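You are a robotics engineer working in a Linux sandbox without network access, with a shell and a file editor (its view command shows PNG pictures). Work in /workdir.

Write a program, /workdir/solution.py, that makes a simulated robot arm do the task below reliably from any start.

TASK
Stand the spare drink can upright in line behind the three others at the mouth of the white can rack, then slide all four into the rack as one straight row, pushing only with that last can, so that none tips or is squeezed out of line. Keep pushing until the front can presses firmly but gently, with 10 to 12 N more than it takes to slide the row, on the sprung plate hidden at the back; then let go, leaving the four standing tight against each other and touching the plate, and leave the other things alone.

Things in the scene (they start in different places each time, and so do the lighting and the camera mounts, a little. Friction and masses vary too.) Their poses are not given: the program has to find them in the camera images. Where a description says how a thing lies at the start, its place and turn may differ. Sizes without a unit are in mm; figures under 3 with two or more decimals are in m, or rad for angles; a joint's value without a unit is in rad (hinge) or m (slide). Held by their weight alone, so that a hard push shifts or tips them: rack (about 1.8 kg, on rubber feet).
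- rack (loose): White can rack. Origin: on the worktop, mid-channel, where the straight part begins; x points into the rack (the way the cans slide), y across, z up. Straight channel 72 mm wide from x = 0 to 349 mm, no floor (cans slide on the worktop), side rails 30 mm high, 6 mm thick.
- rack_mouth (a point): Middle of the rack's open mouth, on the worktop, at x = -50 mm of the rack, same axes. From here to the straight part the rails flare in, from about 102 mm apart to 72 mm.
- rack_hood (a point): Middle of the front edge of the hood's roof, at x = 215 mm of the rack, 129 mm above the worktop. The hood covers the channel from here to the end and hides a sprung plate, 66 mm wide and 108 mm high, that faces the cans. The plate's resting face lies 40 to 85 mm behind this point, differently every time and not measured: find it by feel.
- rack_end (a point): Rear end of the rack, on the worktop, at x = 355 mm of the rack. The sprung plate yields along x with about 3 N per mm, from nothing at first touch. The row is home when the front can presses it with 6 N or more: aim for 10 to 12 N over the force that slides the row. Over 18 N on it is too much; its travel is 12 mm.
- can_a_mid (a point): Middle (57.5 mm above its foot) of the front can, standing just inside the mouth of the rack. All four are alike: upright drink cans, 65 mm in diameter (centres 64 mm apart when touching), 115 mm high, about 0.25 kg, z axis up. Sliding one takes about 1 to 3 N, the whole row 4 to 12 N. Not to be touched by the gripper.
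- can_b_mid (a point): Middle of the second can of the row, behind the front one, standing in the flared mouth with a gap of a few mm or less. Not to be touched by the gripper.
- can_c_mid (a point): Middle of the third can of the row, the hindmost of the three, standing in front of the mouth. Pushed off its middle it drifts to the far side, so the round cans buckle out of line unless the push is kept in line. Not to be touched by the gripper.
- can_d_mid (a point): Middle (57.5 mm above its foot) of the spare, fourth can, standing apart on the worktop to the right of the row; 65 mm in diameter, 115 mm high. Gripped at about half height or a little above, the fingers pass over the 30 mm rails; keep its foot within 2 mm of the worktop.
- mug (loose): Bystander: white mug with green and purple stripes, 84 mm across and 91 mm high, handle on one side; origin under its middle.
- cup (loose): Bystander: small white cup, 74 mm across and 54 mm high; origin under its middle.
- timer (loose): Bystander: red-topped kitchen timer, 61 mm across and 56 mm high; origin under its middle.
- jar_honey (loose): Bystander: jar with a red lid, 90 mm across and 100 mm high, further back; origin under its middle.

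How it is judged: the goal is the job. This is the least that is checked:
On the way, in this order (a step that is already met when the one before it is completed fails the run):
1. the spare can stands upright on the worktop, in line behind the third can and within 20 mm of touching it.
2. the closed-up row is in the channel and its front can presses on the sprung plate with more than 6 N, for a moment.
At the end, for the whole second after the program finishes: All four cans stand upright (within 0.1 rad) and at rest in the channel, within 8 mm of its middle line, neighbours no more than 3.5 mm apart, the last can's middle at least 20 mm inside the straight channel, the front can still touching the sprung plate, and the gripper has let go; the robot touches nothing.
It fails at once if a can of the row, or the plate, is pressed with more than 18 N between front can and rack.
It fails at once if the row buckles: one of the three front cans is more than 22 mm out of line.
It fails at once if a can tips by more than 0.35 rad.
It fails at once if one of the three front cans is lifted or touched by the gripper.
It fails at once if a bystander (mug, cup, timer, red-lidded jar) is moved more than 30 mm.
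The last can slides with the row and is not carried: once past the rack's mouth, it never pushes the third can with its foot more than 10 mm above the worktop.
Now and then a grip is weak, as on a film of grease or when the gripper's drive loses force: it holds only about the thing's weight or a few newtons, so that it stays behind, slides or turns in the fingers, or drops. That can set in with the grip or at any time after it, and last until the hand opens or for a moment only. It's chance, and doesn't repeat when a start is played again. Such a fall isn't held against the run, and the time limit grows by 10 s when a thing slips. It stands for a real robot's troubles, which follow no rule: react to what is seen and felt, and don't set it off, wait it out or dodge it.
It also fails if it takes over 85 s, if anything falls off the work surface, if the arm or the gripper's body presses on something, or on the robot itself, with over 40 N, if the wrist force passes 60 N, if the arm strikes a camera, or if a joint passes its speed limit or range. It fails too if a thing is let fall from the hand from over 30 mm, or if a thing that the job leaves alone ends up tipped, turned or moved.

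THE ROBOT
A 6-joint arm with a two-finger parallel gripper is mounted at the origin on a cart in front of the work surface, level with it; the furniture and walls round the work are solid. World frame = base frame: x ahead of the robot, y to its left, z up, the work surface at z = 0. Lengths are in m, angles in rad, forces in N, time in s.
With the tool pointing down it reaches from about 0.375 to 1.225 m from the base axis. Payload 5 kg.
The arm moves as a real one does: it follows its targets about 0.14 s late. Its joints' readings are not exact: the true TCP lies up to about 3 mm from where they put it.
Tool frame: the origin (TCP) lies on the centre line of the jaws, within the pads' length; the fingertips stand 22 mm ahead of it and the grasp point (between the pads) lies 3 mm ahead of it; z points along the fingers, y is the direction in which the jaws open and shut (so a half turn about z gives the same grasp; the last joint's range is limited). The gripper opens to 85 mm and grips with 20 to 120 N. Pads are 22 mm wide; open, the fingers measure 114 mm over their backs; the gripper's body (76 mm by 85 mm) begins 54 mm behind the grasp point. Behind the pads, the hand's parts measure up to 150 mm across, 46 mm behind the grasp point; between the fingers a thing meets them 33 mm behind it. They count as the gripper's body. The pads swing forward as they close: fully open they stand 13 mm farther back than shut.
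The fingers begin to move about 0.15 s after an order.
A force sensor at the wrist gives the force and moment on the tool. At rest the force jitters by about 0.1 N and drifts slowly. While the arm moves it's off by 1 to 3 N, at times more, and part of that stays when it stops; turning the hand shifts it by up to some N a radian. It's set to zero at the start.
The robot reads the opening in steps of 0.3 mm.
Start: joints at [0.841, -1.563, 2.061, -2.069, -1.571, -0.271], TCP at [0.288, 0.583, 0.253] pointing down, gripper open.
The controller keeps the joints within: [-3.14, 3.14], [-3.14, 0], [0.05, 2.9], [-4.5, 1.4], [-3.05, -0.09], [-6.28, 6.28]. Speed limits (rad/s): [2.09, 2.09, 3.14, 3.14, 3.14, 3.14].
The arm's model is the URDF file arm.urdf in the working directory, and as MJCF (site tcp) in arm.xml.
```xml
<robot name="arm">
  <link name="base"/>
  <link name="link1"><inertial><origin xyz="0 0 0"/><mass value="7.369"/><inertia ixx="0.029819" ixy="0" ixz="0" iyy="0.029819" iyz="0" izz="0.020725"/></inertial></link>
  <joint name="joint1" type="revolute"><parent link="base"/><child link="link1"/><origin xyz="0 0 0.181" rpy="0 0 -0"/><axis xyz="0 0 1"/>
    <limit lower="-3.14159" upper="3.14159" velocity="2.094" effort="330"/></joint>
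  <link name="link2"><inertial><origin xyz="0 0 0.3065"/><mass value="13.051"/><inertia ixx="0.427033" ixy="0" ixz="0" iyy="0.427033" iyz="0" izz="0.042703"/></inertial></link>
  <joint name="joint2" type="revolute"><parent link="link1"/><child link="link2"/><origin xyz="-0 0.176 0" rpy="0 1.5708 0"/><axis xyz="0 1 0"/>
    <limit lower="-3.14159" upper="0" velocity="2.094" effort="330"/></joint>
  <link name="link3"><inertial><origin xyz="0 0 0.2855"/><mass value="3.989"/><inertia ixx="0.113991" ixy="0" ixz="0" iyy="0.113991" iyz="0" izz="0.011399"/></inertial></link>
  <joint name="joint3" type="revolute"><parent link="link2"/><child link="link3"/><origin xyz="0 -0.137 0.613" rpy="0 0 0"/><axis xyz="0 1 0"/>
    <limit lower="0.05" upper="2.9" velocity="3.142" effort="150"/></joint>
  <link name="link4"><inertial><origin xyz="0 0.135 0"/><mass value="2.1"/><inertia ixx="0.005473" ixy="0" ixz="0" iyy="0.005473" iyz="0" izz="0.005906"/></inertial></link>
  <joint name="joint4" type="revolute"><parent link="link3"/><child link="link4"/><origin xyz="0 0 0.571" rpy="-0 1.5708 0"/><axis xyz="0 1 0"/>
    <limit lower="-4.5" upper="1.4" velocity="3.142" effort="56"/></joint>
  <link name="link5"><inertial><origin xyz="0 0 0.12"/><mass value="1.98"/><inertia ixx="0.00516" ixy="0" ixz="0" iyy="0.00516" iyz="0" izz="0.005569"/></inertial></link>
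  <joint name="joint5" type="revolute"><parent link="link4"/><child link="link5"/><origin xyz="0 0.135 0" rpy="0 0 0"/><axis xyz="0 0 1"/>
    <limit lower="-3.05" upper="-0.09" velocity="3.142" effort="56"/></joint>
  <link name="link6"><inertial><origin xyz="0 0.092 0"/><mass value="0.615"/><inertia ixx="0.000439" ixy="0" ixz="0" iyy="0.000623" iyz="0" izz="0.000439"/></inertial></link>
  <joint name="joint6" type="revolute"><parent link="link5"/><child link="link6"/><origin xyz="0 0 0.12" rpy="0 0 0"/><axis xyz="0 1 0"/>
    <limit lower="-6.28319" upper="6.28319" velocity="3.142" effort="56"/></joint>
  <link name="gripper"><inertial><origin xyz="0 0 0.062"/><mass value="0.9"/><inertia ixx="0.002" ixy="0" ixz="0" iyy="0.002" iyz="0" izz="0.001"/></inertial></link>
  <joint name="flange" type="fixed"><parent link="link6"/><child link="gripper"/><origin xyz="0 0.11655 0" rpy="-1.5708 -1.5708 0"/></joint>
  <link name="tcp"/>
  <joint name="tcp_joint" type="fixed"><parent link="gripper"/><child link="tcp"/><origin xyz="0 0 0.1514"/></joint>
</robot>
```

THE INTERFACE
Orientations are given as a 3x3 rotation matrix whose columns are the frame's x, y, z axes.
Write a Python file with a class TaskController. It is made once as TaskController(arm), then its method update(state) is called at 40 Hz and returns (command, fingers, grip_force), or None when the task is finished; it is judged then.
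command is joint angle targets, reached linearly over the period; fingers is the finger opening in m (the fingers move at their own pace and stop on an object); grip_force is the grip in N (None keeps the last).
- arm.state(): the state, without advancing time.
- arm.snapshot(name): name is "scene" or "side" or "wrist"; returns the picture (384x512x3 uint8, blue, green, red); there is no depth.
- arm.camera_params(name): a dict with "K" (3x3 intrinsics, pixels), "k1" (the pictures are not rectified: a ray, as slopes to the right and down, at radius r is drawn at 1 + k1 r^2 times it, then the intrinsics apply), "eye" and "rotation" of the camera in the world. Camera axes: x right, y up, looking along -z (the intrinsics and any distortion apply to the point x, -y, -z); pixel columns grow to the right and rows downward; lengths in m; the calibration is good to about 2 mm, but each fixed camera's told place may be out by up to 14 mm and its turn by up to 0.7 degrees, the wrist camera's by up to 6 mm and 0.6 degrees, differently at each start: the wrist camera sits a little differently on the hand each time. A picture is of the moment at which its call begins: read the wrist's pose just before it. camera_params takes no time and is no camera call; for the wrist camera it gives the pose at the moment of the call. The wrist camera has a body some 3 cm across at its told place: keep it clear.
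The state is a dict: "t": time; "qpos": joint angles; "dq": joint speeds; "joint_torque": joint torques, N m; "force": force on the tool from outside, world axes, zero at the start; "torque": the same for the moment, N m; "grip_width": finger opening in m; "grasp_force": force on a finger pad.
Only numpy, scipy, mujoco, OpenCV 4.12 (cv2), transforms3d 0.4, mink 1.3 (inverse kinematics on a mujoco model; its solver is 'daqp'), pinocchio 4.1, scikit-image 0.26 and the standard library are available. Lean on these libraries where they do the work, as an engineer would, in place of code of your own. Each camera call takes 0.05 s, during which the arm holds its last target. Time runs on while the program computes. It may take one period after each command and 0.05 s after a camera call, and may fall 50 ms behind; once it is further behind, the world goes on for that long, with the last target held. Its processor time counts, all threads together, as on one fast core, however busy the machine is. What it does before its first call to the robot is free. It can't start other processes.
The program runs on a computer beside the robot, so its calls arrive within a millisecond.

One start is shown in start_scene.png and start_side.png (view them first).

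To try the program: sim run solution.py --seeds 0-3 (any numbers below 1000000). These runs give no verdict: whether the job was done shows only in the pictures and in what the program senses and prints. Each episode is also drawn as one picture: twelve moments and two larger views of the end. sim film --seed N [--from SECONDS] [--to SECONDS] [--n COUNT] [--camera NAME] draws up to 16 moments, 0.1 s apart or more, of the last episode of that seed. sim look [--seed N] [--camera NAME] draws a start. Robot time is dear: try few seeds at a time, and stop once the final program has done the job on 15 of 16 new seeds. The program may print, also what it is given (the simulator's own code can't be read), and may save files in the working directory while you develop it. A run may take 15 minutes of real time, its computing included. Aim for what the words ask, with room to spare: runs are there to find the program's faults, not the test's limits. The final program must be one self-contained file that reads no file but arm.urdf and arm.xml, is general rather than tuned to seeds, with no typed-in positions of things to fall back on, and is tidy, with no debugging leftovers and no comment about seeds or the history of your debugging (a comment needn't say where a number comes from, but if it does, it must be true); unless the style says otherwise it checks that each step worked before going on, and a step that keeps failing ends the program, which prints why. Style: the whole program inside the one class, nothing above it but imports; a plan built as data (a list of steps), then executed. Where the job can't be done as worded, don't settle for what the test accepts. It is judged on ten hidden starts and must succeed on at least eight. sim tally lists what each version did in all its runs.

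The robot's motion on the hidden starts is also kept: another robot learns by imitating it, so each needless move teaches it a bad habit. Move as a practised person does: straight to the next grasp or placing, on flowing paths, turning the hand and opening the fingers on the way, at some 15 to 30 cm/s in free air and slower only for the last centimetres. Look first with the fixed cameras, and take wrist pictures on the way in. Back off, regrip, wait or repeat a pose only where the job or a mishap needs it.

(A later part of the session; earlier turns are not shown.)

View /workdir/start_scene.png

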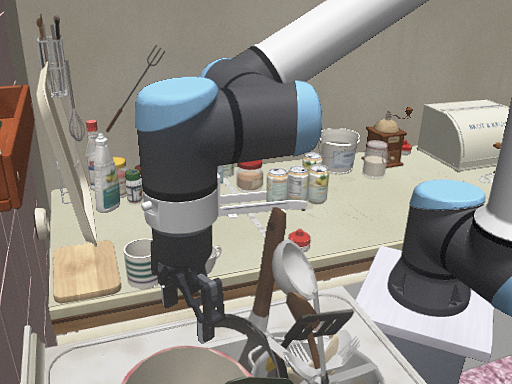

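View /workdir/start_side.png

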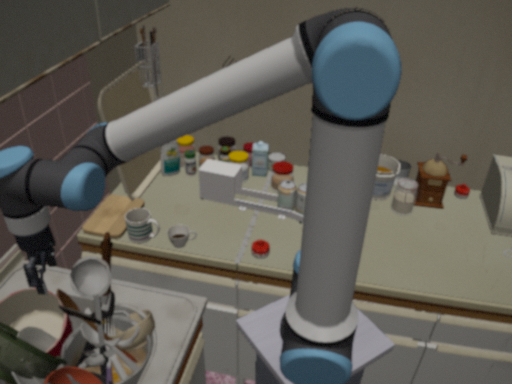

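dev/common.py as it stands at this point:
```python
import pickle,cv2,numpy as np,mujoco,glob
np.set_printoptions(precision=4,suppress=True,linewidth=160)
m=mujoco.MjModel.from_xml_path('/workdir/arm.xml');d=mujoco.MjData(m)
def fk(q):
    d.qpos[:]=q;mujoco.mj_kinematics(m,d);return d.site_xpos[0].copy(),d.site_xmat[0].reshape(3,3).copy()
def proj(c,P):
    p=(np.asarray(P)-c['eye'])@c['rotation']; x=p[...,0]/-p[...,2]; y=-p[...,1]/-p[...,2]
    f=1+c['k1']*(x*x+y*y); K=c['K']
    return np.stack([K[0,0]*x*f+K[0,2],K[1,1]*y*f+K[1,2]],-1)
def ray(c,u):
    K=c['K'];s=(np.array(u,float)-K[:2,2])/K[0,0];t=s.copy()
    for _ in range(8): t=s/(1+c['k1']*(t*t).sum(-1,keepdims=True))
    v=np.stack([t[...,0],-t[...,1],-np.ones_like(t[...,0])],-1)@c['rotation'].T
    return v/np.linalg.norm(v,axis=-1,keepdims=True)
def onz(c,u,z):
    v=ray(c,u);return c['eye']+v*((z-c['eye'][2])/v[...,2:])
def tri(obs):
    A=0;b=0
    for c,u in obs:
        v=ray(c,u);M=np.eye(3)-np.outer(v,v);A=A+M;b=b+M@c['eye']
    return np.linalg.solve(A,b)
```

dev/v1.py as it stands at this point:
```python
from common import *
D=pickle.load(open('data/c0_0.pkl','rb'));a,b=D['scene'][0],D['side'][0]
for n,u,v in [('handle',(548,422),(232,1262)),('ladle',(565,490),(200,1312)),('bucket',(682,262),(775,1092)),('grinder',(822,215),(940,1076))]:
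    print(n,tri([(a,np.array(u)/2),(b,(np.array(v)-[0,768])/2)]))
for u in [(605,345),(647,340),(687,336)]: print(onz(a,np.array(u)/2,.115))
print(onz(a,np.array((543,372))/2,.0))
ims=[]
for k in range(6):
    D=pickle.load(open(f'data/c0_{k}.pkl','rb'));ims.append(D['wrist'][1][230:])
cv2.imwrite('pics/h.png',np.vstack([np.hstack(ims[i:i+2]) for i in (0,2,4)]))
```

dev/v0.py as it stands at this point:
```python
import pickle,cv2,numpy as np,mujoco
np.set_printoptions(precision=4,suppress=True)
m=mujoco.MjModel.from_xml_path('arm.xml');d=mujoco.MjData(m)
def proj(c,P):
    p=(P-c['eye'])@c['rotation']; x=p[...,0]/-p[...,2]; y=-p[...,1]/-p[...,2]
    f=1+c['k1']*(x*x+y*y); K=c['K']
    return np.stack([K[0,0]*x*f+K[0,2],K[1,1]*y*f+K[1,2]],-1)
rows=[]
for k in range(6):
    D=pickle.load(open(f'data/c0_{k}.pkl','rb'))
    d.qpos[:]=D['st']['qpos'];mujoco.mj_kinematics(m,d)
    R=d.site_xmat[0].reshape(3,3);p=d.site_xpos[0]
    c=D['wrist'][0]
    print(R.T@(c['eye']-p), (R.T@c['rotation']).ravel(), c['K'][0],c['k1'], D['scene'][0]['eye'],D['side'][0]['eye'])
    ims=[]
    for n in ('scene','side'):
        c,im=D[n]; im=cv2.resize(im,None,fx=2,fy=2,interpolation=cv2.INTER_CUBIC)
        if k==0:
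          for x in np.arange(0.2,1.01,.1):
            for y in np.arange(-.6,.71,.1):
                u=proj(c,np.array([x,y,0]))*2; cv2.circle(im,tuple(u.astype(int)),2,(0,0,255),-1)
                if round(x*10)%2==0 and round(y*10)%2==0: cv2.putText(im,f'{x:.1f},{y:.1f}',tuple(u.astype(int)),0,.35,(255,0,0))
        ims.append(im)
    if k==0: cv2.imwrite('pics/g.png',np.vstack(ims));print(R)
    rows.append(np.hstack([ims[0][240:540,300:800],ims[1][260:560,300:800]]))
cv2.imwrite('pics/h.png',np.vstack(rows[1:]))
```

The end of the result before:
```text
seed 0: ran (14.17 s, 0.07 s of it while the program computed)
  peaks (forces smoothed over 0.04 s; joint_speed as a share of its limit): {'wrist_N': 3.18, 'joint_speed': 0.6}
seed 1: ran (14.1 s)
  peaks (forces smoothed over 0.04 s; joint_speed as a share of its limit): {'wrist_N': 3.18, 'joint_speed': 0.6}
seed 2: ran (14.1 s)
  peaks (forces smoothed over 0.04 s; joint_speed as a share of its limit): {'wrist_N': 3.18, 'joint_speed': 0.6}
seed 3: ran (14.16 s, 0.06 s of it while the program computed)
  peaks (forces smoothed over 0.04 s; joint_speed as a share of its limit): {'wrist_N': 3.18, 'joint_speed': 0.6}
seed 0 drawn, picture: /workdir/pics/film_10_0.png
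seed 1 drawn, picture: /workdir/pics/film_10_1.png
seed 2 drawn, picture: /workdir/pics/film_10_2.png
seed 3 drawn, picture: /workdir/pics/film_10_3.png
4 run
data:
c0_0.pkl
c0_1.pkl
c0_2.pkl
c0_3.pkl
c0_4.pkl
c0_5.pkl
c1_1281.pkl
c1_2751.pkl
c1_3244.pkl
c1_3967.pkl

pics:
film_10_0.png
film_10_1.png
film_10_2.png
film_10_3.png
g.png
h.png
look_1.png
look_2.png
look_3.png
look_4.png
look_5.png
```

```bash
cd /workdir; cat > dev/v2.py <<'E'
from common import *
import sys
D=pickle.load(open(sys.argv[1],'rb'))
ims=[p[4] for p in D['pics'][3:15]]
cv2.imwrite('pics/h.png',np.vstack([np.hstack(ims[i:i+3]) for i in range(0,12,3)]))
import matplotlib; matplotlib.use('Agg'); import matplotlib.pyplot as plt
t=np.array([s['t'] for s,q in D['log']]);f,a=plt.subplots(3,figsize=(14,10))
a[0].plot(t,[s['force'] for s,q in D['log']]);a[1].plot(t,[s['torque'] for s,q in D['log']]);a[2].plot(t,[s['dq'] for s,q in D['log']]);plt.savefig('pics/g.png')
E
python dev/v2.py data/c1_1281.pkl
```

View /workdir/pics/h.png

View /workdir/pics/film_10_0.png

View /workdir/pics/g.png

```text
Traceback (most recent call last):
  File "/workdir/dev/v2.py", line 6, in <module>
    import matplotlib; matplotlib.use('Agg'); import matplotlib.pyplot as plt
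    ^^^^^^^^^^^^^^^^^
ModuleNotFoundError: No module named 'matplotlib'
```

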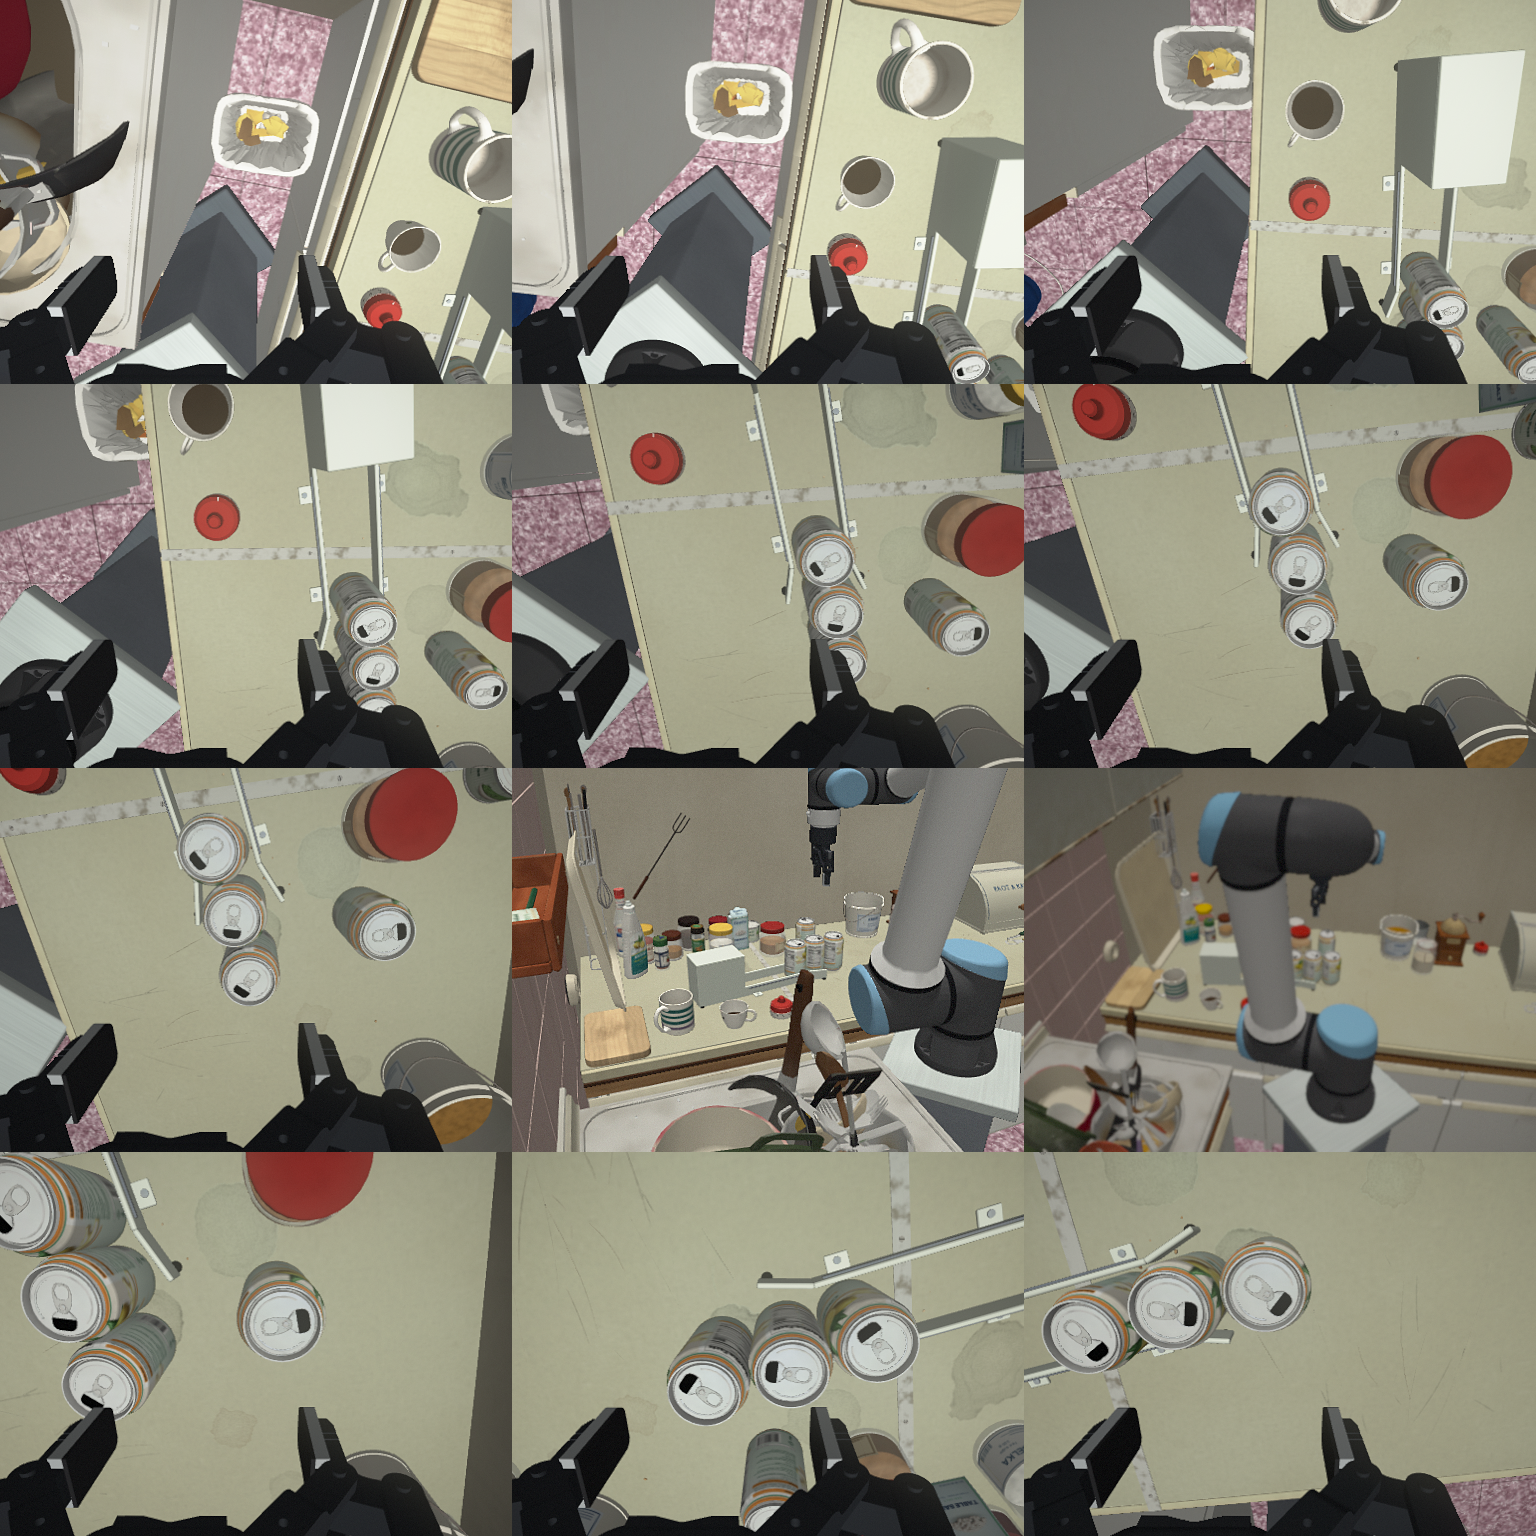

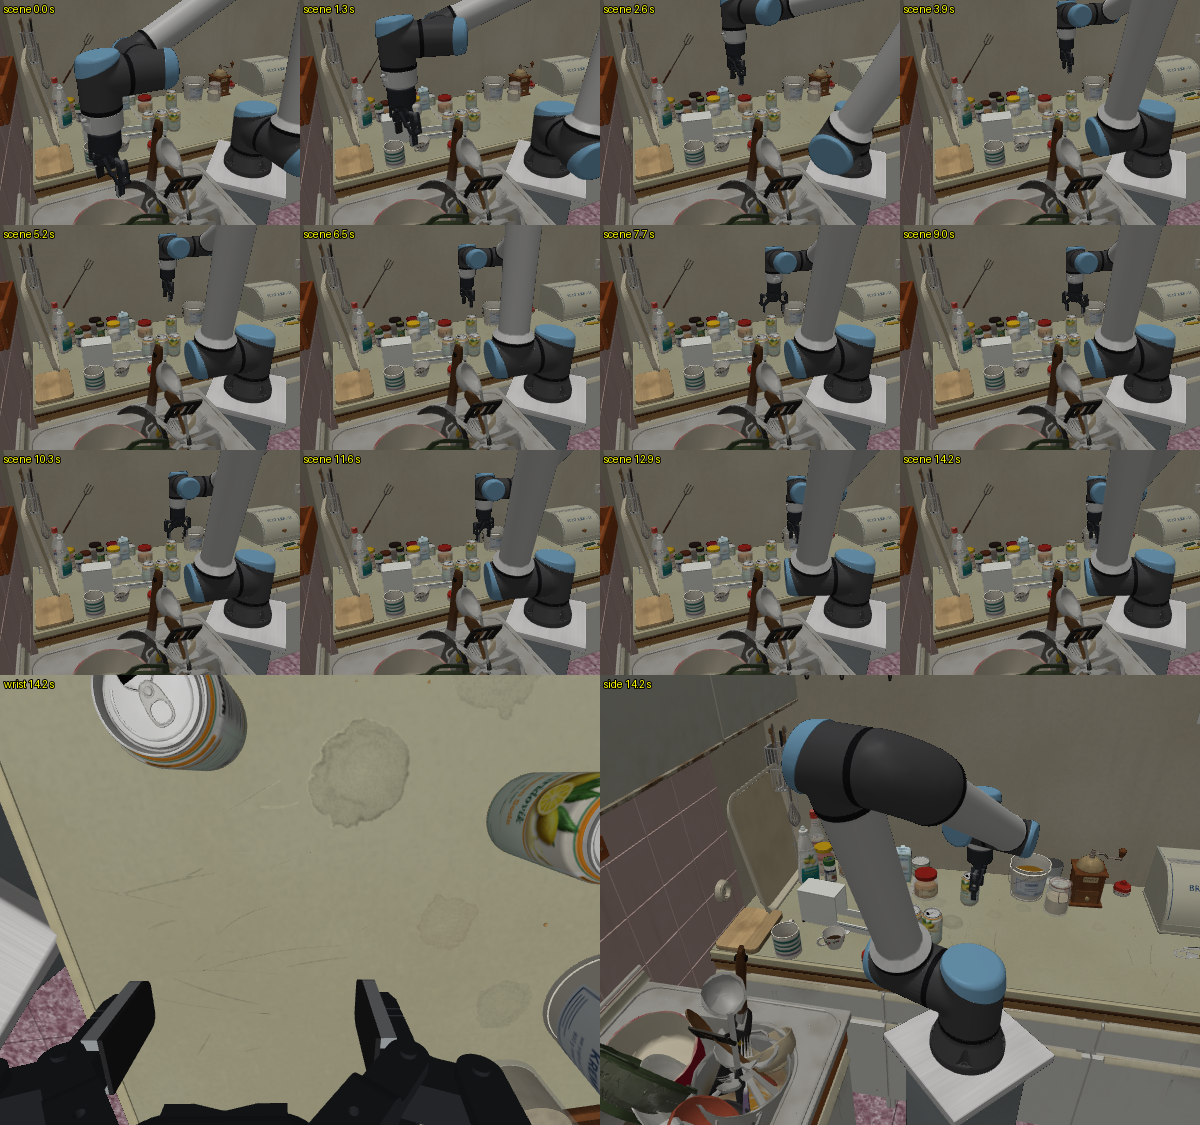

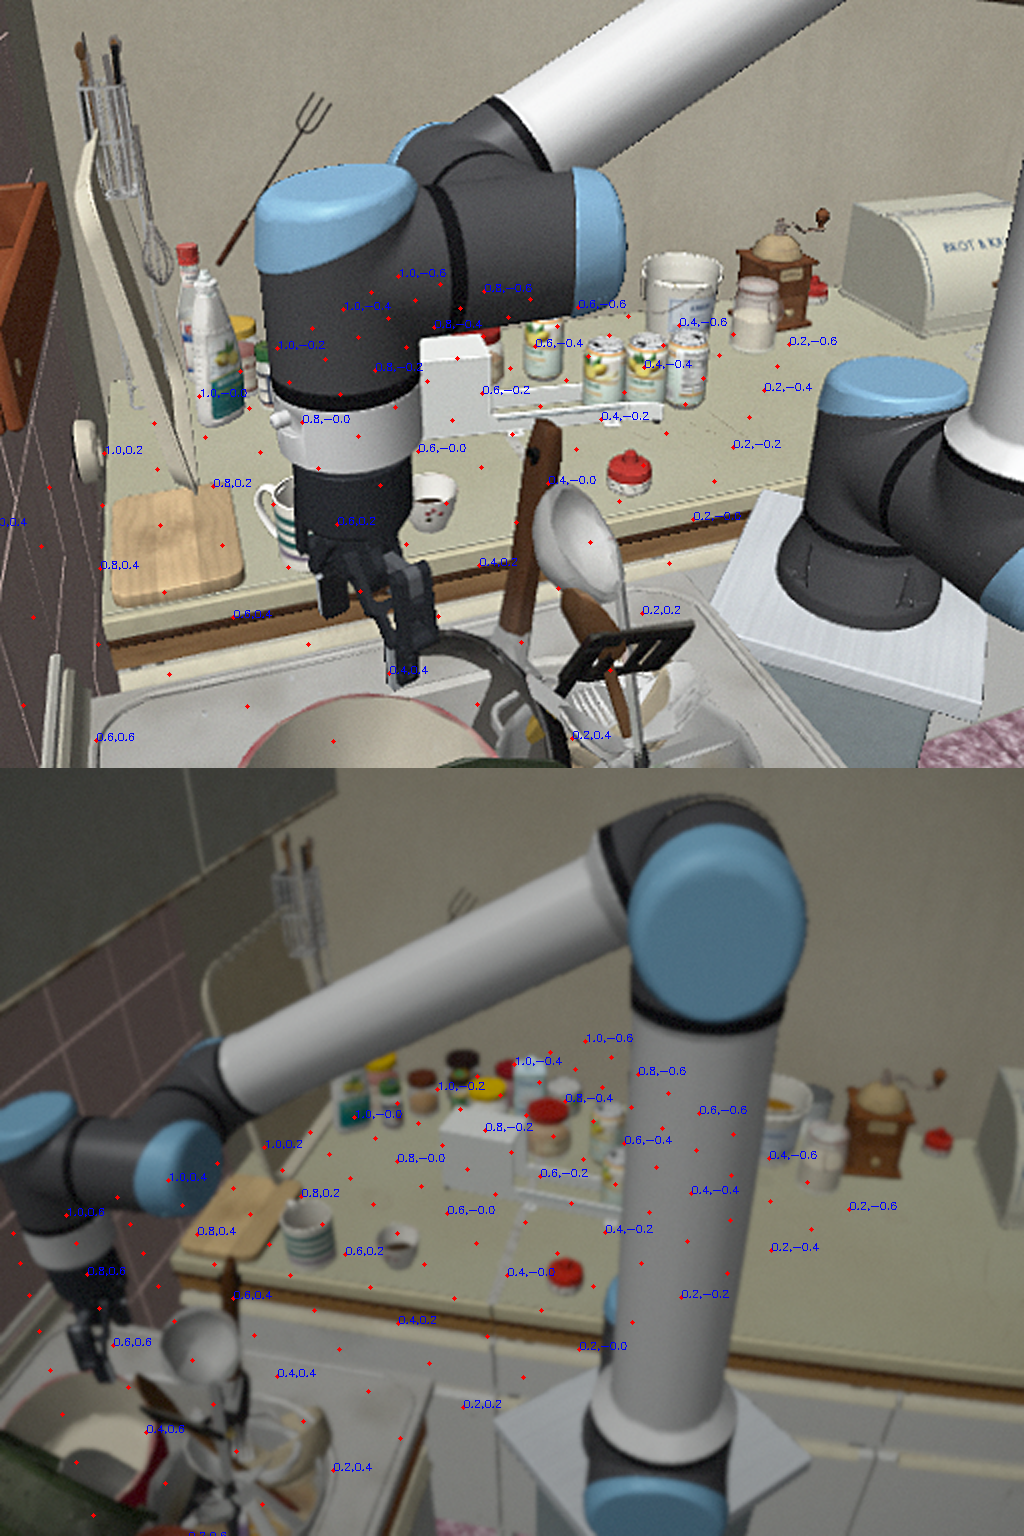

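```bash
cd /workdir; cat >> dev/common.py <<'E'
def plot(t,series,fn,W=1400,H=230):
    out=[];cols=[(0,0,220),(0,150,0),(220,0,0),(0,150,200),(200,0,200),(150,150,0)]
    t=np.asarray(t)
    for name,Y in series:
        Y=np.asarray(Y,float).reshape(len(t),-1);im=np.full((H,W,3),255,np.uint8);lo,hi=np.nanmin(Y),np.nanmax(Y)+1e-9
        X=60+(t-t[0])/(t[-1]-t[0])*(W-70);f=lambda y:H-15-(y-lo)/(hi-lo)*(H-30)
        for v in np.linspace(lo,hi,6): cv2.line(im,(60,int(f(v))),(W,int(f(v))),(225,)*3);cv2.putText(im,f'{v:.3g}',(0,int(f(v))+4),0,.4,(0,0,0))
        for v in np.arange(np.ceil(t[0]),t[-1]): x=int(np.interp(v,t,X));cv2.line(im,(x,0),(x,H),(225,)*3);cv2.putText(im,f'{v:.0f}',(x,H-2),0,.4,(0,0,0))
        for j in range(Y.shape[1]): cv2.polylines(im,[(np.c_[X,f(Y[:,j])]*16).astype(np.int32)],False,cols[j%6],1,cv2.LINE_AA,4)
        cv2.putText(im,name,(70,14),0,.5,(0,0,0));out.append(im)
    cv2.imwrite(fn,np.vstack(out))
def ortho(c,im,ctr,z,half,res,yaw=0):
    g=np.arange(-half,half,res);U,V=np.meshgrid(g,g);cs,sn=np.cos(yaw),np.sin(yaw)
    P=np.stack([ctr[0]-V*cs+U*sn,ctr[1]-V*sn-U*cs,U*0+z],-1);u=proj(c,P).astype(np.float32)
    return cv2.remap(im,u[...,0],u[...,1],cv2.INTER_LINEAR)
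E
cat > dev/v2.py <<'E'
from common import *
import sys
D=pickle.load(open('data/c1_1281.pkl','rb'))
t=np.array([s['t'] for s,q in D['log']])
plot(t,[(k,[s[k] for s,q in D['log']]) for k in('force','torque','dq')]+[('x',[fk(q)[0]-fk(s['qpos'])[0] for s,q in D['log']])],'pics/g.png')
P=D['pics']
r1=np.hstack([ortho(P[i][3],P[i][4],(.46,-.22),.115,.15,.0006,.78) for i in (6,8,9)])
r2=np.hstack([ortho(P[i][3],P[i][4],(.55,-.06),.03,.25,.001,.78) for i in (5,6,7)])
r3=np.hstack([ortho(P[i][3],P[i][4],(.46,-.22),.115,.15,.0006,.78) for i in (12,13,14)])
cv2.imwrite('pics/h.png',np.vstack([r1[:500,:1500],r2[:500,:1500],r3[:500,:1500]]))
E
python dev/v2.py
```

View /workdir/pics/h.png

View /workdir/pics/g.png

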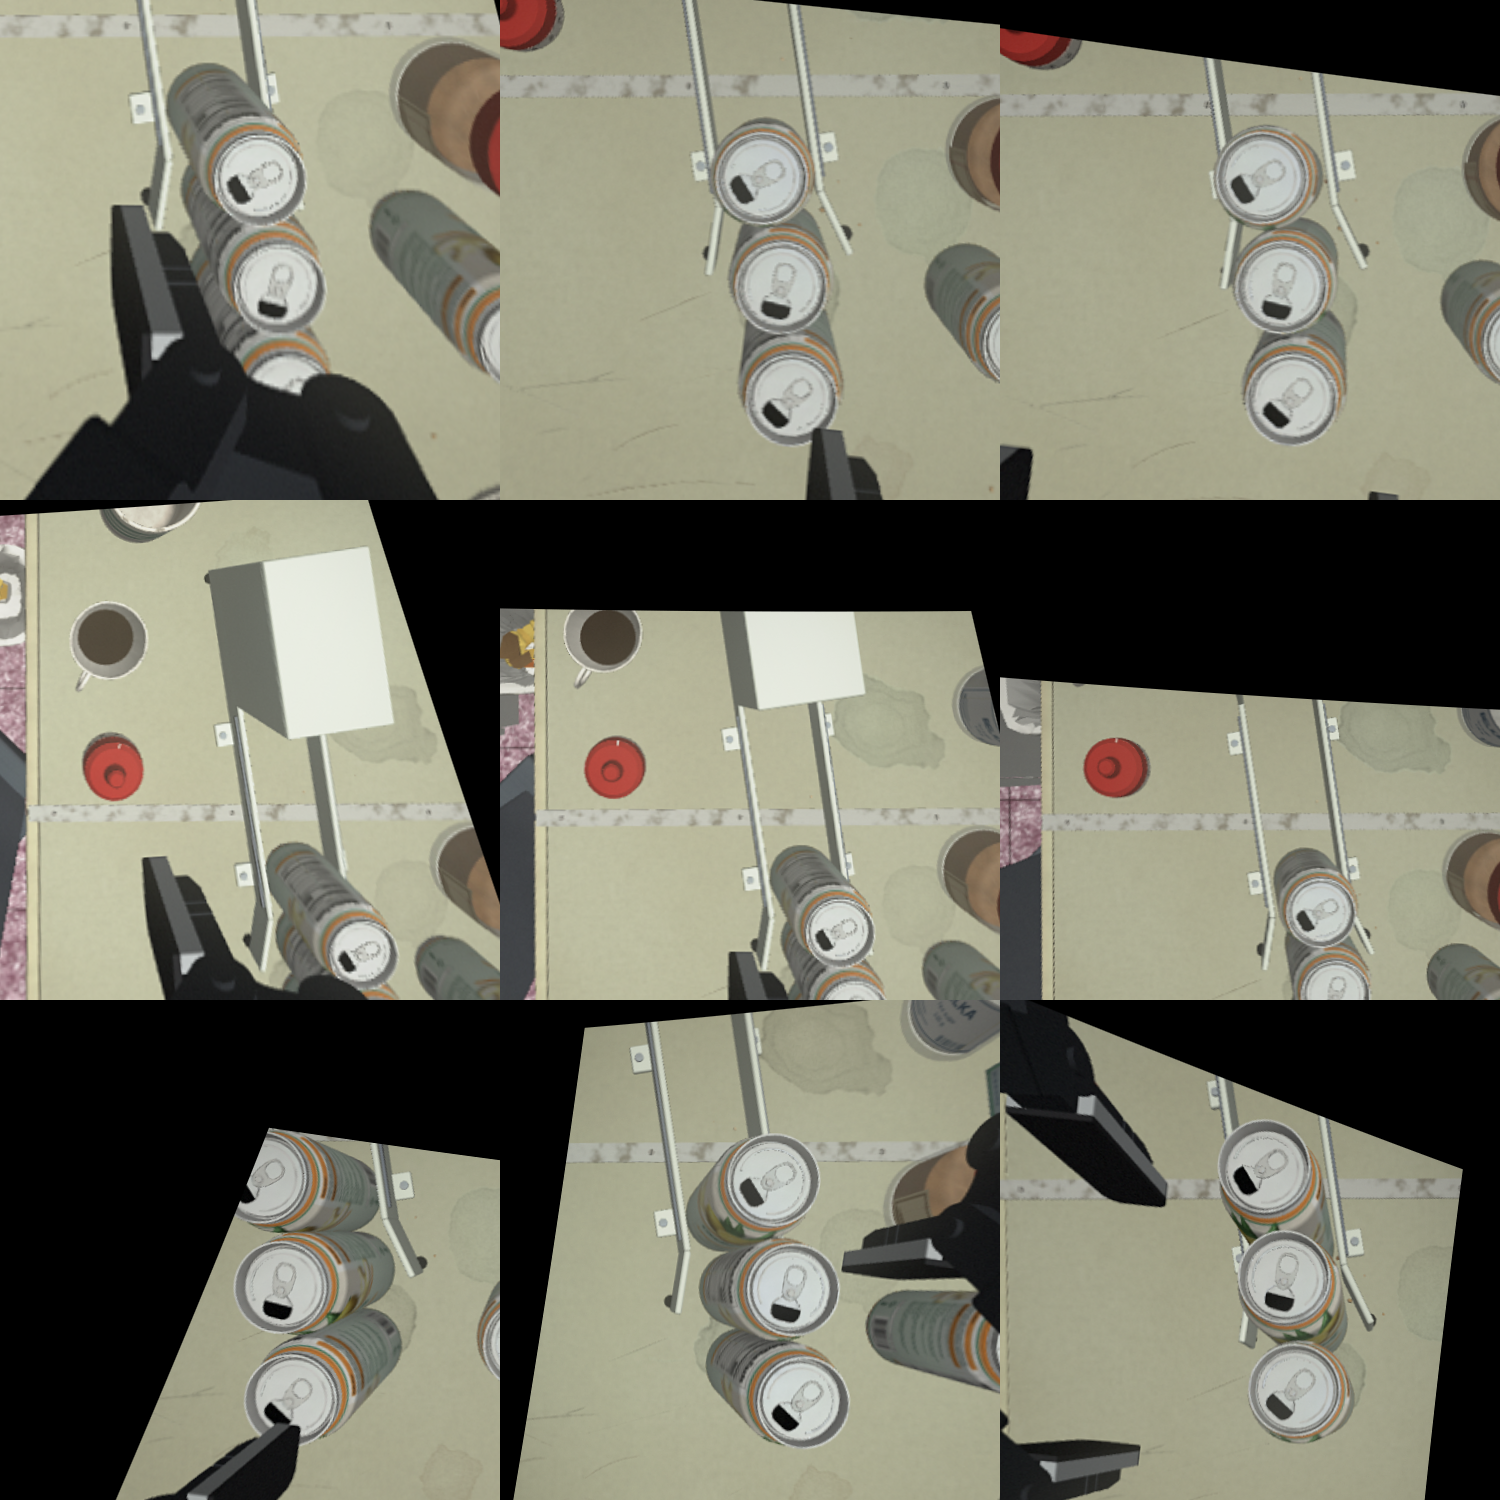

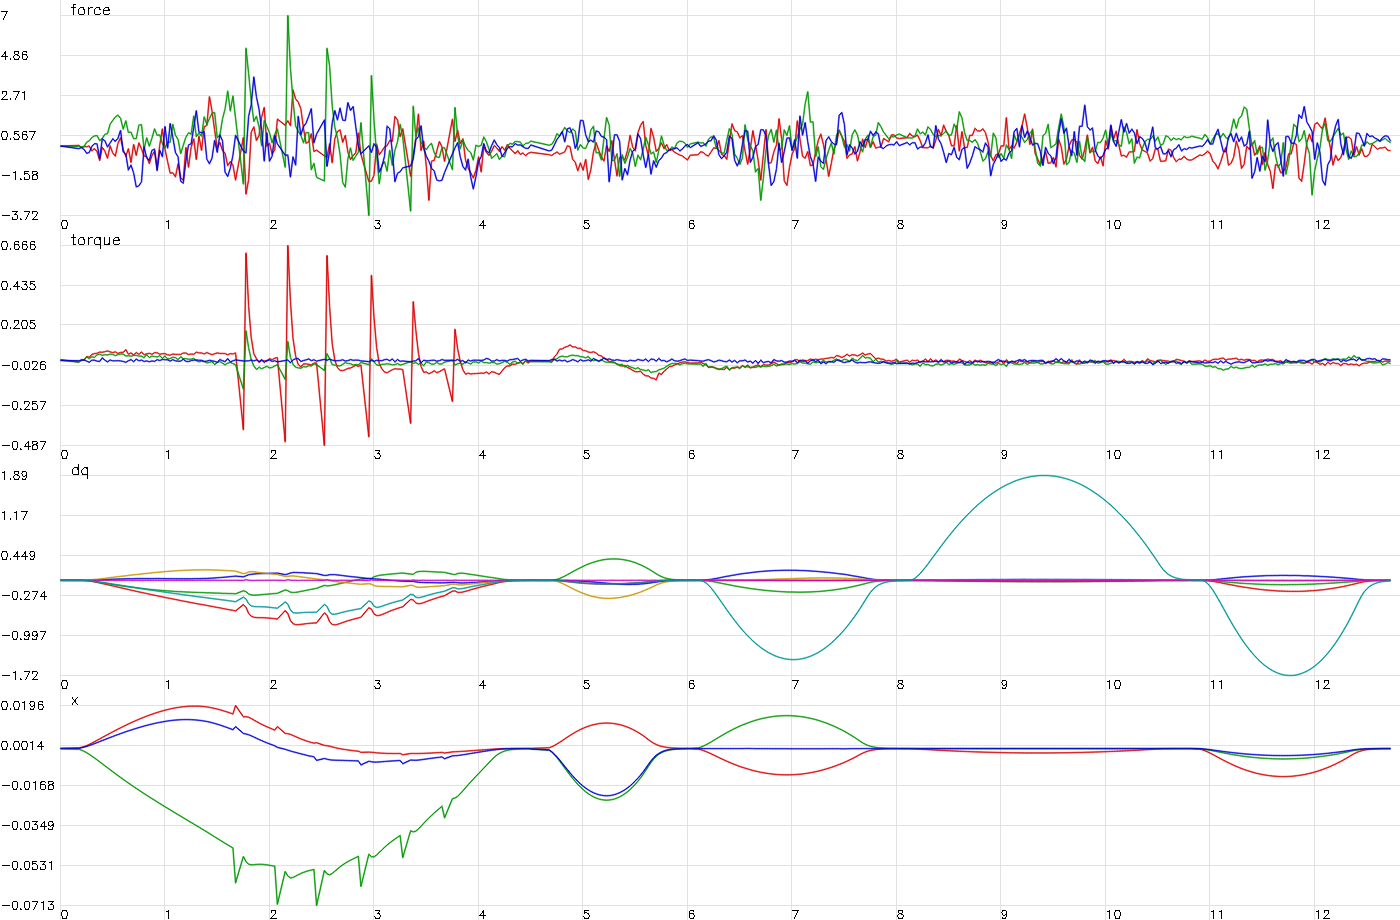

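```bash
cd /workdir; cat > dev/v3.py <<'E'
from common import *
r=[];r2=[];r3=[]
for f in sorted(glob.glob('data/c1_*')):
    P=pickle.load(open(f,'rb'))['pics']
    im=P[9][4].copy();c=P[9][3];p,R=fk(P[9][2]['qpos'])
    big=cv2.resize(im[225:365,30:380],None,fx=2.2,fy=2.2,interpolation=cv2.INTER_CUBIC)
    for s in(1,-1):
        for x in(.011,-.011):
            for y in(.0427,.0497):
                for z in (.009,-.0285):
                    u=(proj(c,p+R@[x,s*y,z])-[30,225]+.5)*2.2;cv2.circle(big,tuple(u.astype(int)),2,(0,0,255),-1)
    r.append(big)
    r2.append(ortho(P[0][3],P[0][4],(.55,-.15),.115,.385,.002,.78)[:385,:385]);r3.append(ortho(P[1][3],P[1][4],(.55,-.15),.129,.385,.002,.78)[:385,:385])
P=pickle.load(open('data/c1_1281.pkl','rb'))['pics']
l=[ortho(P[i][3],P[i][4],(.432,-.234),.115,.0385,.0002,.78)[:385,:385] for i in(6,9,13,14)]
cv2.imwrite('pics/h.png',np.vstack([np.hstack(r[:2]),np.hstack(r[2:]),np.hstack(l),np.hstack(r2),np.hstack(r3)]))
E
python dev/v3.py
```

View /workdir/pics/h.png

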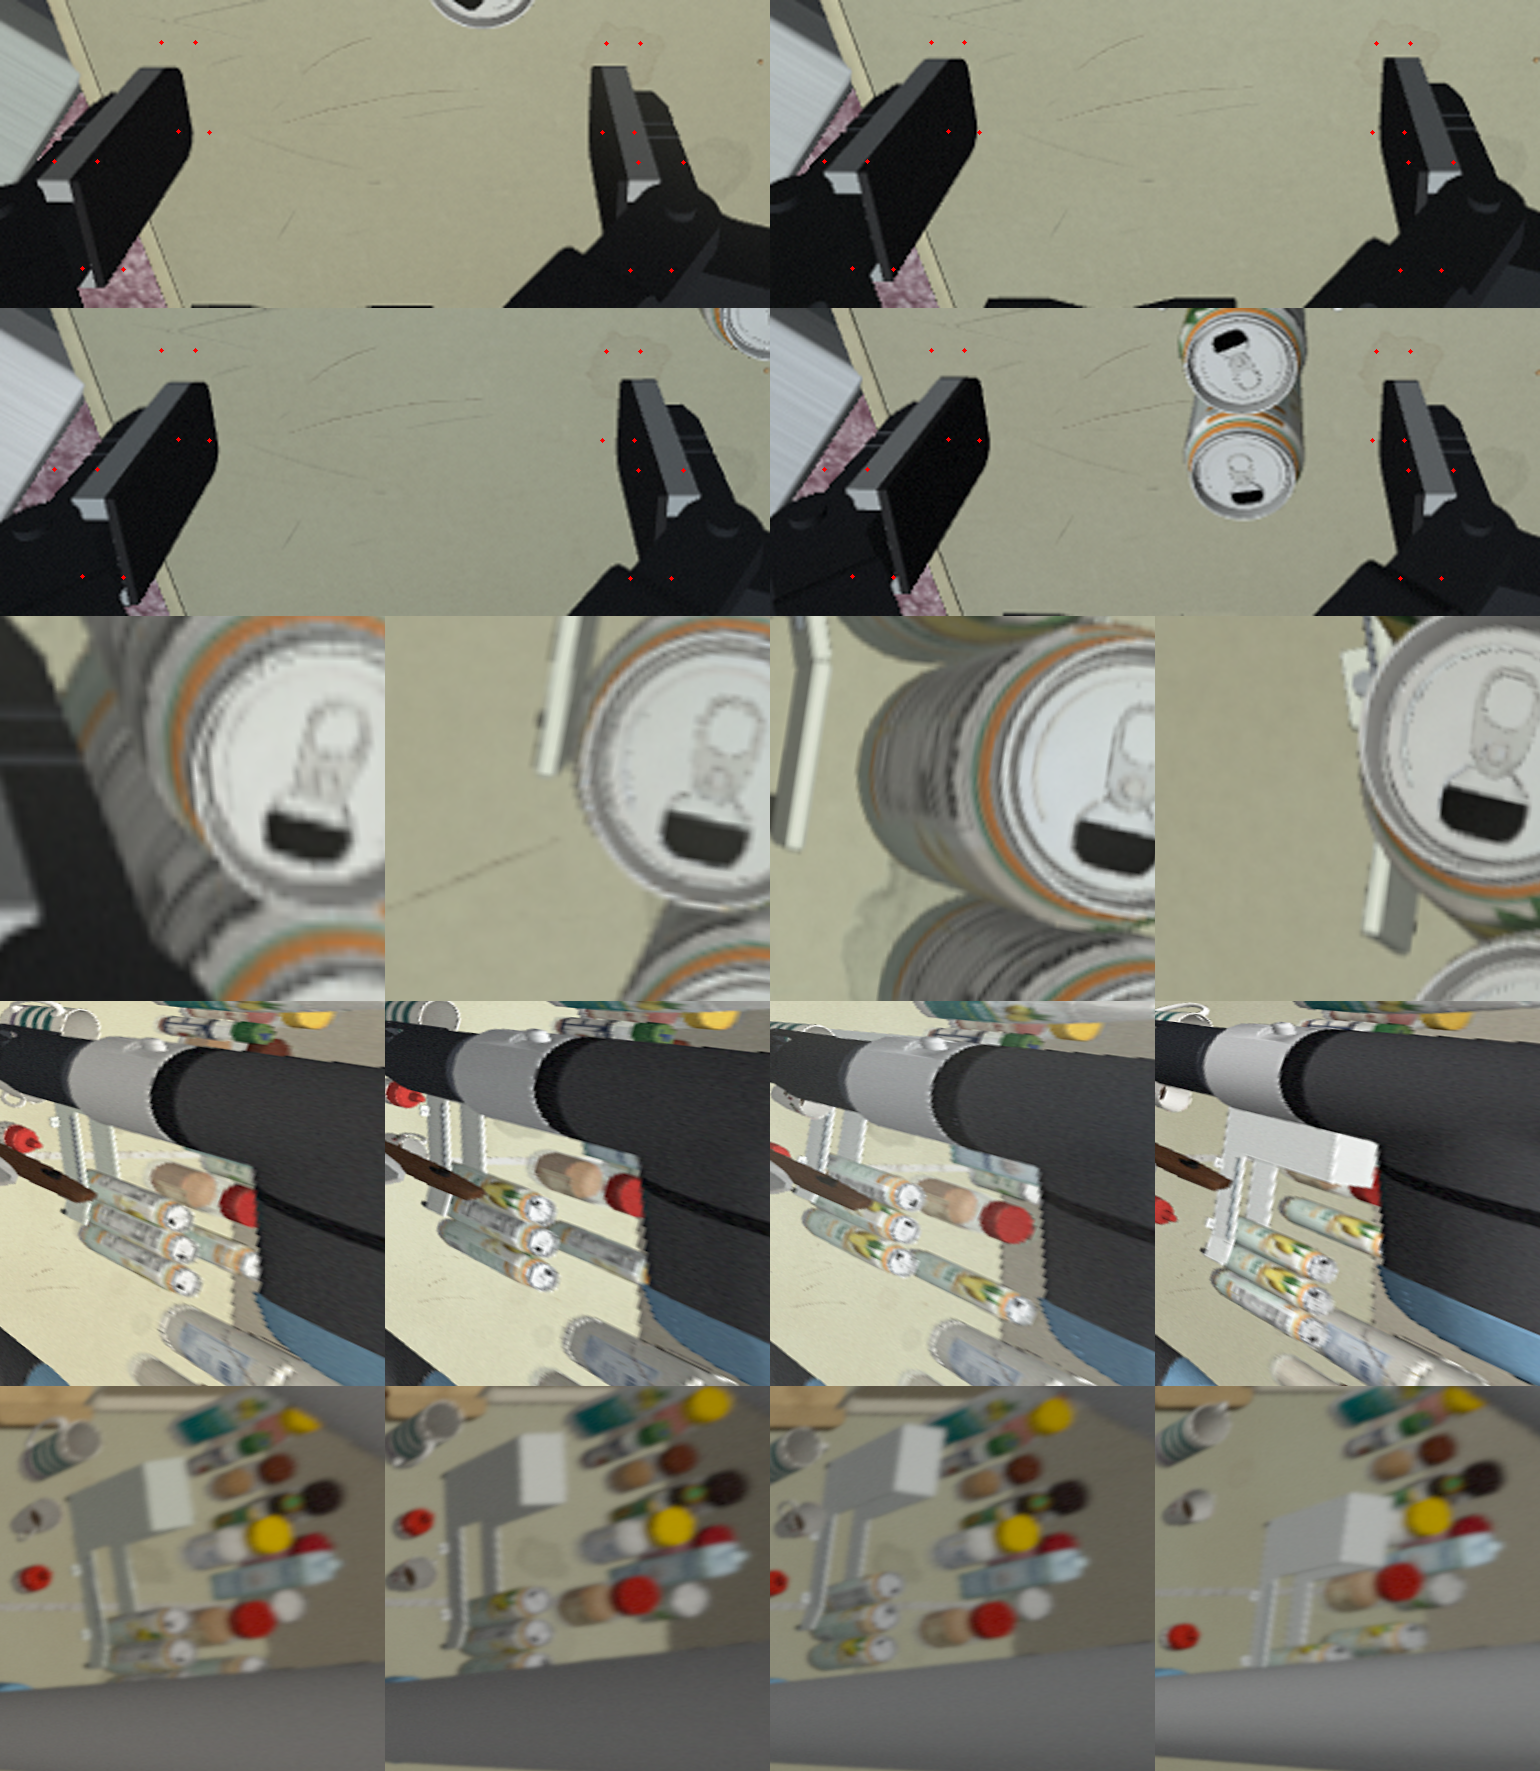

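```bash
cd /workdir; cat > dev/p1.py <<'E'
from common import *
import time
RES=.003
gx=np.arange(.1,1.0,RES);gy=np.arange(-.7,.4,RES);X,Y=np.meshgrid(gx,gy)
def top(c,im,z):
    P=np.stack([X,Y,X*0+z],-1);u=proj(c,P).astype(np.float32)
    p=(P-c['eye'])@c['rotation'];u[np.hypot(p[...,0],p[...,1])>-1.2*p[...,2]]=-9
    return cv2.remap(im,u[...,0],u[...,1],cv2.INTER_LINEAR).astype(np.float32)
def ring(a,b):
    n=int(b/RES)+1;r=np.hypot(*np.mgrid[-n:n+1,-n:n+1])*RES;k=((r>=a)&(r<b)).astype(np.float32);return k/k.sum()
F=lambda a,k:cv2.filter2D(a,-1,k)
def white(t):
    return np.clip(t.min(2)-2*(t.max(2)-t.min(2)),0,None)
def lidmap(c,im):
    t=top(c,im,.115);lv=np.percentile(im[::4,::4,1],90);t/=lv
    w=white(t);disc=F(w,ring(0,.023))-F(w,ring(.029,.038))
    b,g,r=cv2.split(t);o=np.clip(np.minimum(r-g,g-b)/(r+.1),0,.15)
    orange=F(o,ring(.027,.042))-F(o,ring(0,.02))
    hole=F(cv2.morphologyEx(g,cv2.MORPH_BLACKHAT,np.ones((7,7),np.uint8)),ring(0,.02))
    return np.clip(disc,0,None)*np.clip(orange/.015,0,1)*np.clip(hole/.04,0,1),disc,orange,hole
def peaks(s,n):
    s=s.copy();o=[]
    for _ in range(n):
        i=np.unravel_index(s.argmax(),s.shape);o.append((i,s[i]));s[np.hypot(X-X[i],Y-Y[i])<.045]=0
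    return o
def roofmap(c,im,yaw):
    t=top(c,im,.129);t/=np.percentile(im[::4,::4,1],90);w=white(t)
    n=32;v,u=np.mgrid[-n:n+1,-n:n+1]*RES;dd=np.maximum(abs(u*np.cos(yaw)+v*np.sin(yaw))-.07,abs(v*np.cos(yaw)-u*np.sin(yaw))-.042)
    a=(dd<0).astype(np.float32);b=((dd>0)&(dd<.015)).astype(np.float32)
    return F(w,a/a.sum()-b/b.sum())
if __name__=='__main__':
  for k in range(6):
    D=pickle.load(open(f'data/c0_{k}.pkl','rb'));s,a,b,c=lidmap(*D['scene'])
    print(k,' | '.join(f'{X[i]:.3f},{Y[i]:.3f} {v:.2f}({a[i]:.2f} {b[i]:.3f} {c[i]:.2f})' for i,v in peaks(s,5)))
    print('   roof',' | '.join(f'{X[i]:.3f},{Y[i]:.3f} {v:.2f}' for i,v in peaks(roofmap(*D['side'],.78),5)))
  for f in sorted(glob.glob('data/c1_*'))[:2]:
    for p in pickle.load(open(f,'rb'))['pics'][4:10]:
        s,a,b,c=lidmap(p[3],p[4])
        print(' | '.join(f'{X[i]:.3f},{Y[i]:.3f} {v:.2f}({a[i]:.2f} {b[i]:.3f} {c[i]:.2f})' for i,v in peaks(s,5)))
        print('   roof',' | '.join(f'{X[i]:.3f},{Y[i]:.3f} {v:.2f}' for i,v in peaks(roofmap(p[3],p[4],.78),3)))
E
python dev/p1.py
```

```text
0 0.406,-0.217 0.50(0.50 0.044 0.14) | 0.229,0.398 0.49(0.58 0.087 0.03) | 0.352,-0.256 0.48(0.48 0.046 0.14) | 0.304,-0.295 0.45(0.45 0.035 0.10) | 0.370,-0.160 0.40(0.40 0.025 0.11)
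   roof 0.664,-0.130 0.42 | 0.121,0.149 0.35 | 0.352,0.377 0.32 | 0.697,-0.274 0.31 | 0.313,-0.577 0.31
1 0.493,-0.160 0.62(0.62 0.055 0.10) | 0.412,-0.262 0.55(0.55 0.041 0.08) | 0.454,-0.214 0.54(0.54 0.044 0.09) | 0.244,0.359 0.43(0.43 0.072 0.04) | 0.826,0.047 0.40(0.40 0.038 0.05)
   roof 0.637,0.002 0.34 | 0.676,-0.304 0.28 | 0.289,-0.604 0.27 | 0.121,0.152 0.24 | 0.100,-0.700 0.22
2 0.430,-0.166 0.58(0.58 0.040 0.09) | 0.472,-0.118 0.50(0.50 0.041 0.12) | 0.379,-0.211 0.48(0.48 0.035 0.10) | 0.247,0.353 0.45(0.45 0.071 0.04) | 0.304,0.398 0.44(0.44 0.043 0.07)
   roof 0.658,0.056 0.41 | 0.655,-0.178 0.30 | 0.697,-0.307 0.30 | 0.316,-0.625 0.29 | 0.121,0.137 0.27
3 0.469,-0.079 0.56(0.56 0.044 0.09) | 0.463,-0.394 0.54(0.54 0.045 0.09) | 0.415,-0.115 0.49(0.49 0.037 0.09) | 0.364,-0.160 0.48(0.48 0.030 0.09) | 0.100,0.176 0.41(0.41 0.057 0.04)
   roof 0.661,0.077 0.48 | 0.700,0.110 0.31 | 0.274,-0.565 0.31 | 0.121,0.191 0.30 | 0.637,-0.262 0.29
4 0.397,-0.292 0.48(0.48 0.037 0.07) | 0.238,0.338 0.46(0.46 0.056 0.04) | 0.505,-0.211 0.45(0.45 0.045 0.08) | 0.451,-0.250 0.44(0.44 0.039 0.09) | 0.310,0.365 0.40(0.40 0.043 0.04)
   roof 0.688,-0.043 0.56 | 0.724,-0.016 0.41 | 0.286,-0.583 0.30 | 0.664,-0.280 0.29 | 0.655,-0.076 0.28
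5 0.319,0.368 0.57(0.57 0.058 0.06) | 0.253,0.338 0.54(0.54 0.072 0.05) | 0.394,-0.274 0.52(0.52 0.046 0.07) | 0.424,-0.370 0.49(0.49 0.048 0.07) | 0.442,-0.229 0.48(0.48 0.052 0.08)
   roof 0.676,-0.007 0.47 | 0.688,-0.292 0.36 | 0.298,-0.595 0.32 | 0.430,-0.205 0.32 | 0.712,0.020 0.31
0.490,-0.190 0.62(0.62 0.019 0.14) | 0.646,0.251 0.26(0.26 0.022 0.11) | 0.472,0.275 0.24(0.24 0.016 0.15) | 0.418,0.317 0.22(0.22 0.019 0.07) | 0.442,0.356 0.20(0.20 0.020 0.04)
   roof 0.631,0.017 0.34 | 0.169,0.320 0.32 | 0.223,0.377 0.28
0.493,-0.193 0.53(0.53 0.024 0.14) | 0.526,-0.370 0.44(0.44 0.017 0.06) | 0.472,0.200 0.32(0.32 0.030 0.23) | 0.517,0.251 0.26(0.26 0.021 0.18) | 0.481,0.278 0.21(0.21 0.018 0.08)
   roof 0.649,0.011 0.44 | 0.679,0.047 0.37 | 0.214,0.038 0.27
0.493,-0.196 0.49(0.49 0.026 0.13) | 0.457,-0.247 0.48(0.48 0.028 0.14) | 0.538,-0.376 0.47(0.47 0.020 0.13) | 0.508,0.134 0.25(0.25 0.029 0.04) | 0.643,-0.217 0.24(0.24 0.019 0.04)
   roof 0.217,-0.070 0.35 | 0.604,-0.037 0.34 | 0.223,0.095 0.30
0.457,-0.250 0.52(0.52 0.027 0.14) | 0.496,-0.196 0.48(0.48 0.021 0.13) | 0.535,-0.376 0.47(0.47 0.023 0.12) | 0.670,-0.265 0.33(0.34 0.019 0.04) | 0.415,-0.301 0.20(0.20 0.015 0.13)
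   roof 0.256,-0.001 0.29 | 0.220,-0.028 0.27 | 0.556,-0.373 0.24
0.457,-0.250 0.52(0.52 0.024 0.14) | 0.415,-0.301 0.51(0.51 0.019 0.15) | 0.538,-0.376 0.47(0.47 0.021 0.13) | 0.496,-0.196 0.44(0.44 0.017 0.13) | 0.664,-0.271 0.28(0.29 0.015 0.04)
   roof 0.232,-0.106 0.36 | 0.268,-0.079 0.24 | 0.529,-0.163 0.20
0.538,-0.379 0.50(0.50 0.018 0.13) | 0.415,-0.301 0.49(0.49 0.017 0.15) | 0.457,-0.250 0.49(0.49 0.021 0.14) | 0.496,-0.193 0.45(0.45 0.016 0.14) | 0.433,-0.574 0.22(0.22 0.030 0.28)
   roof 0.223,-0.142 0.35 | 0.502,-0.208 0.25 | 0.634,-0.379 0.19
0.385,0.086 0.27(0.27 0.021 0.05) | 0.472,0.275 0.26(0.26 0.018 0.15) | 0.421,0.317 0.23(0.23 0.020 0.09) | 0.445,0.356 0.21(0.21 0.020 0.09) | 0.514,0.296 0.21(0.22 0.014 0.24)
   roof 0.640,0.062 0.55 | 0.607,0.029 0.36 | 0.172,0.323 0.35
0.463,-0.121 0.56(0.56 0.019 0.13) | 0.475,0.200 0.33(0.33 0.029 0.27) | 0.520,0.245 0.28(0.28 0.019 0.22) | 0.487,0.278 0.25(0.25 0.018 0.07) | 0.433,0.248 0.21(0.21 0.019 0.06)
   roof 0.646,0.065 0.59 | 0.679,0.098 0.30 | 0.613,0.032 0.30
0.541,-0.388 0.54(0.54 0.019 0.15) | 0.466,-0.121 0.53(0.53 0.020 0.15) | 0.466,0.179 0.24(0.25 0.016 0.04) | 0.508,0.140 0.20(0.20 0.017 0.05) | 0.400,0.020 0.19(0.20 0.024 0.04)
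   roof 0.205,-0.067 0.33 | 0.241,0.110 0.31 | 0.202,0.080 0.30
0.424,-0.172 0.59(0.59 0.021 0.17) | 0.466,-0.121 0.53(0.53 0.015 0.17) | 0.541,-0.391 0.43(0.43 0.017 0.15) | 0.376,-0.217 0.40(0.47 0.013 0.17) | 0.403,-0.007 0.21(0.21 0.022 0.04)
   roof 0.229,-0.025 0.29 | 0.265,0.002 0.26 | 0.523,-0.427 0.24
0.424,-0.172 0.61(0.61 0.020 0.19) | 0.469,-0.121 0.54(0.55 0.015 0.18) | 0.544,-0.394 0.36(0.42 0.013 0.16) | 0.376,-0.217 0.36(0.51 0.011 0.17) | 0.442,-0.580 0.29(0.29 0.033 0.31)
   roof 0.235,-0.103 0.40 | 0.487,-0.532 0.23 | 0.643,-0.322 0.22
0.424,-0.172 0.60(0.60 0.023 0.18) | 0.469,-0.121 0.49(0.50 0.015 0.18) | 0.376,-0.217 0.36(0.52 0.010 0.17) | 0.544,-0.394 0.35(0.44 0.012 0.16) | 0.448,-0.580 0.27(0.27 0.031 0.26)
   roof 0.220,-0.142 0.37 | 0.448,-0.127 0.30 | 0.502,-0.541 0.22
```

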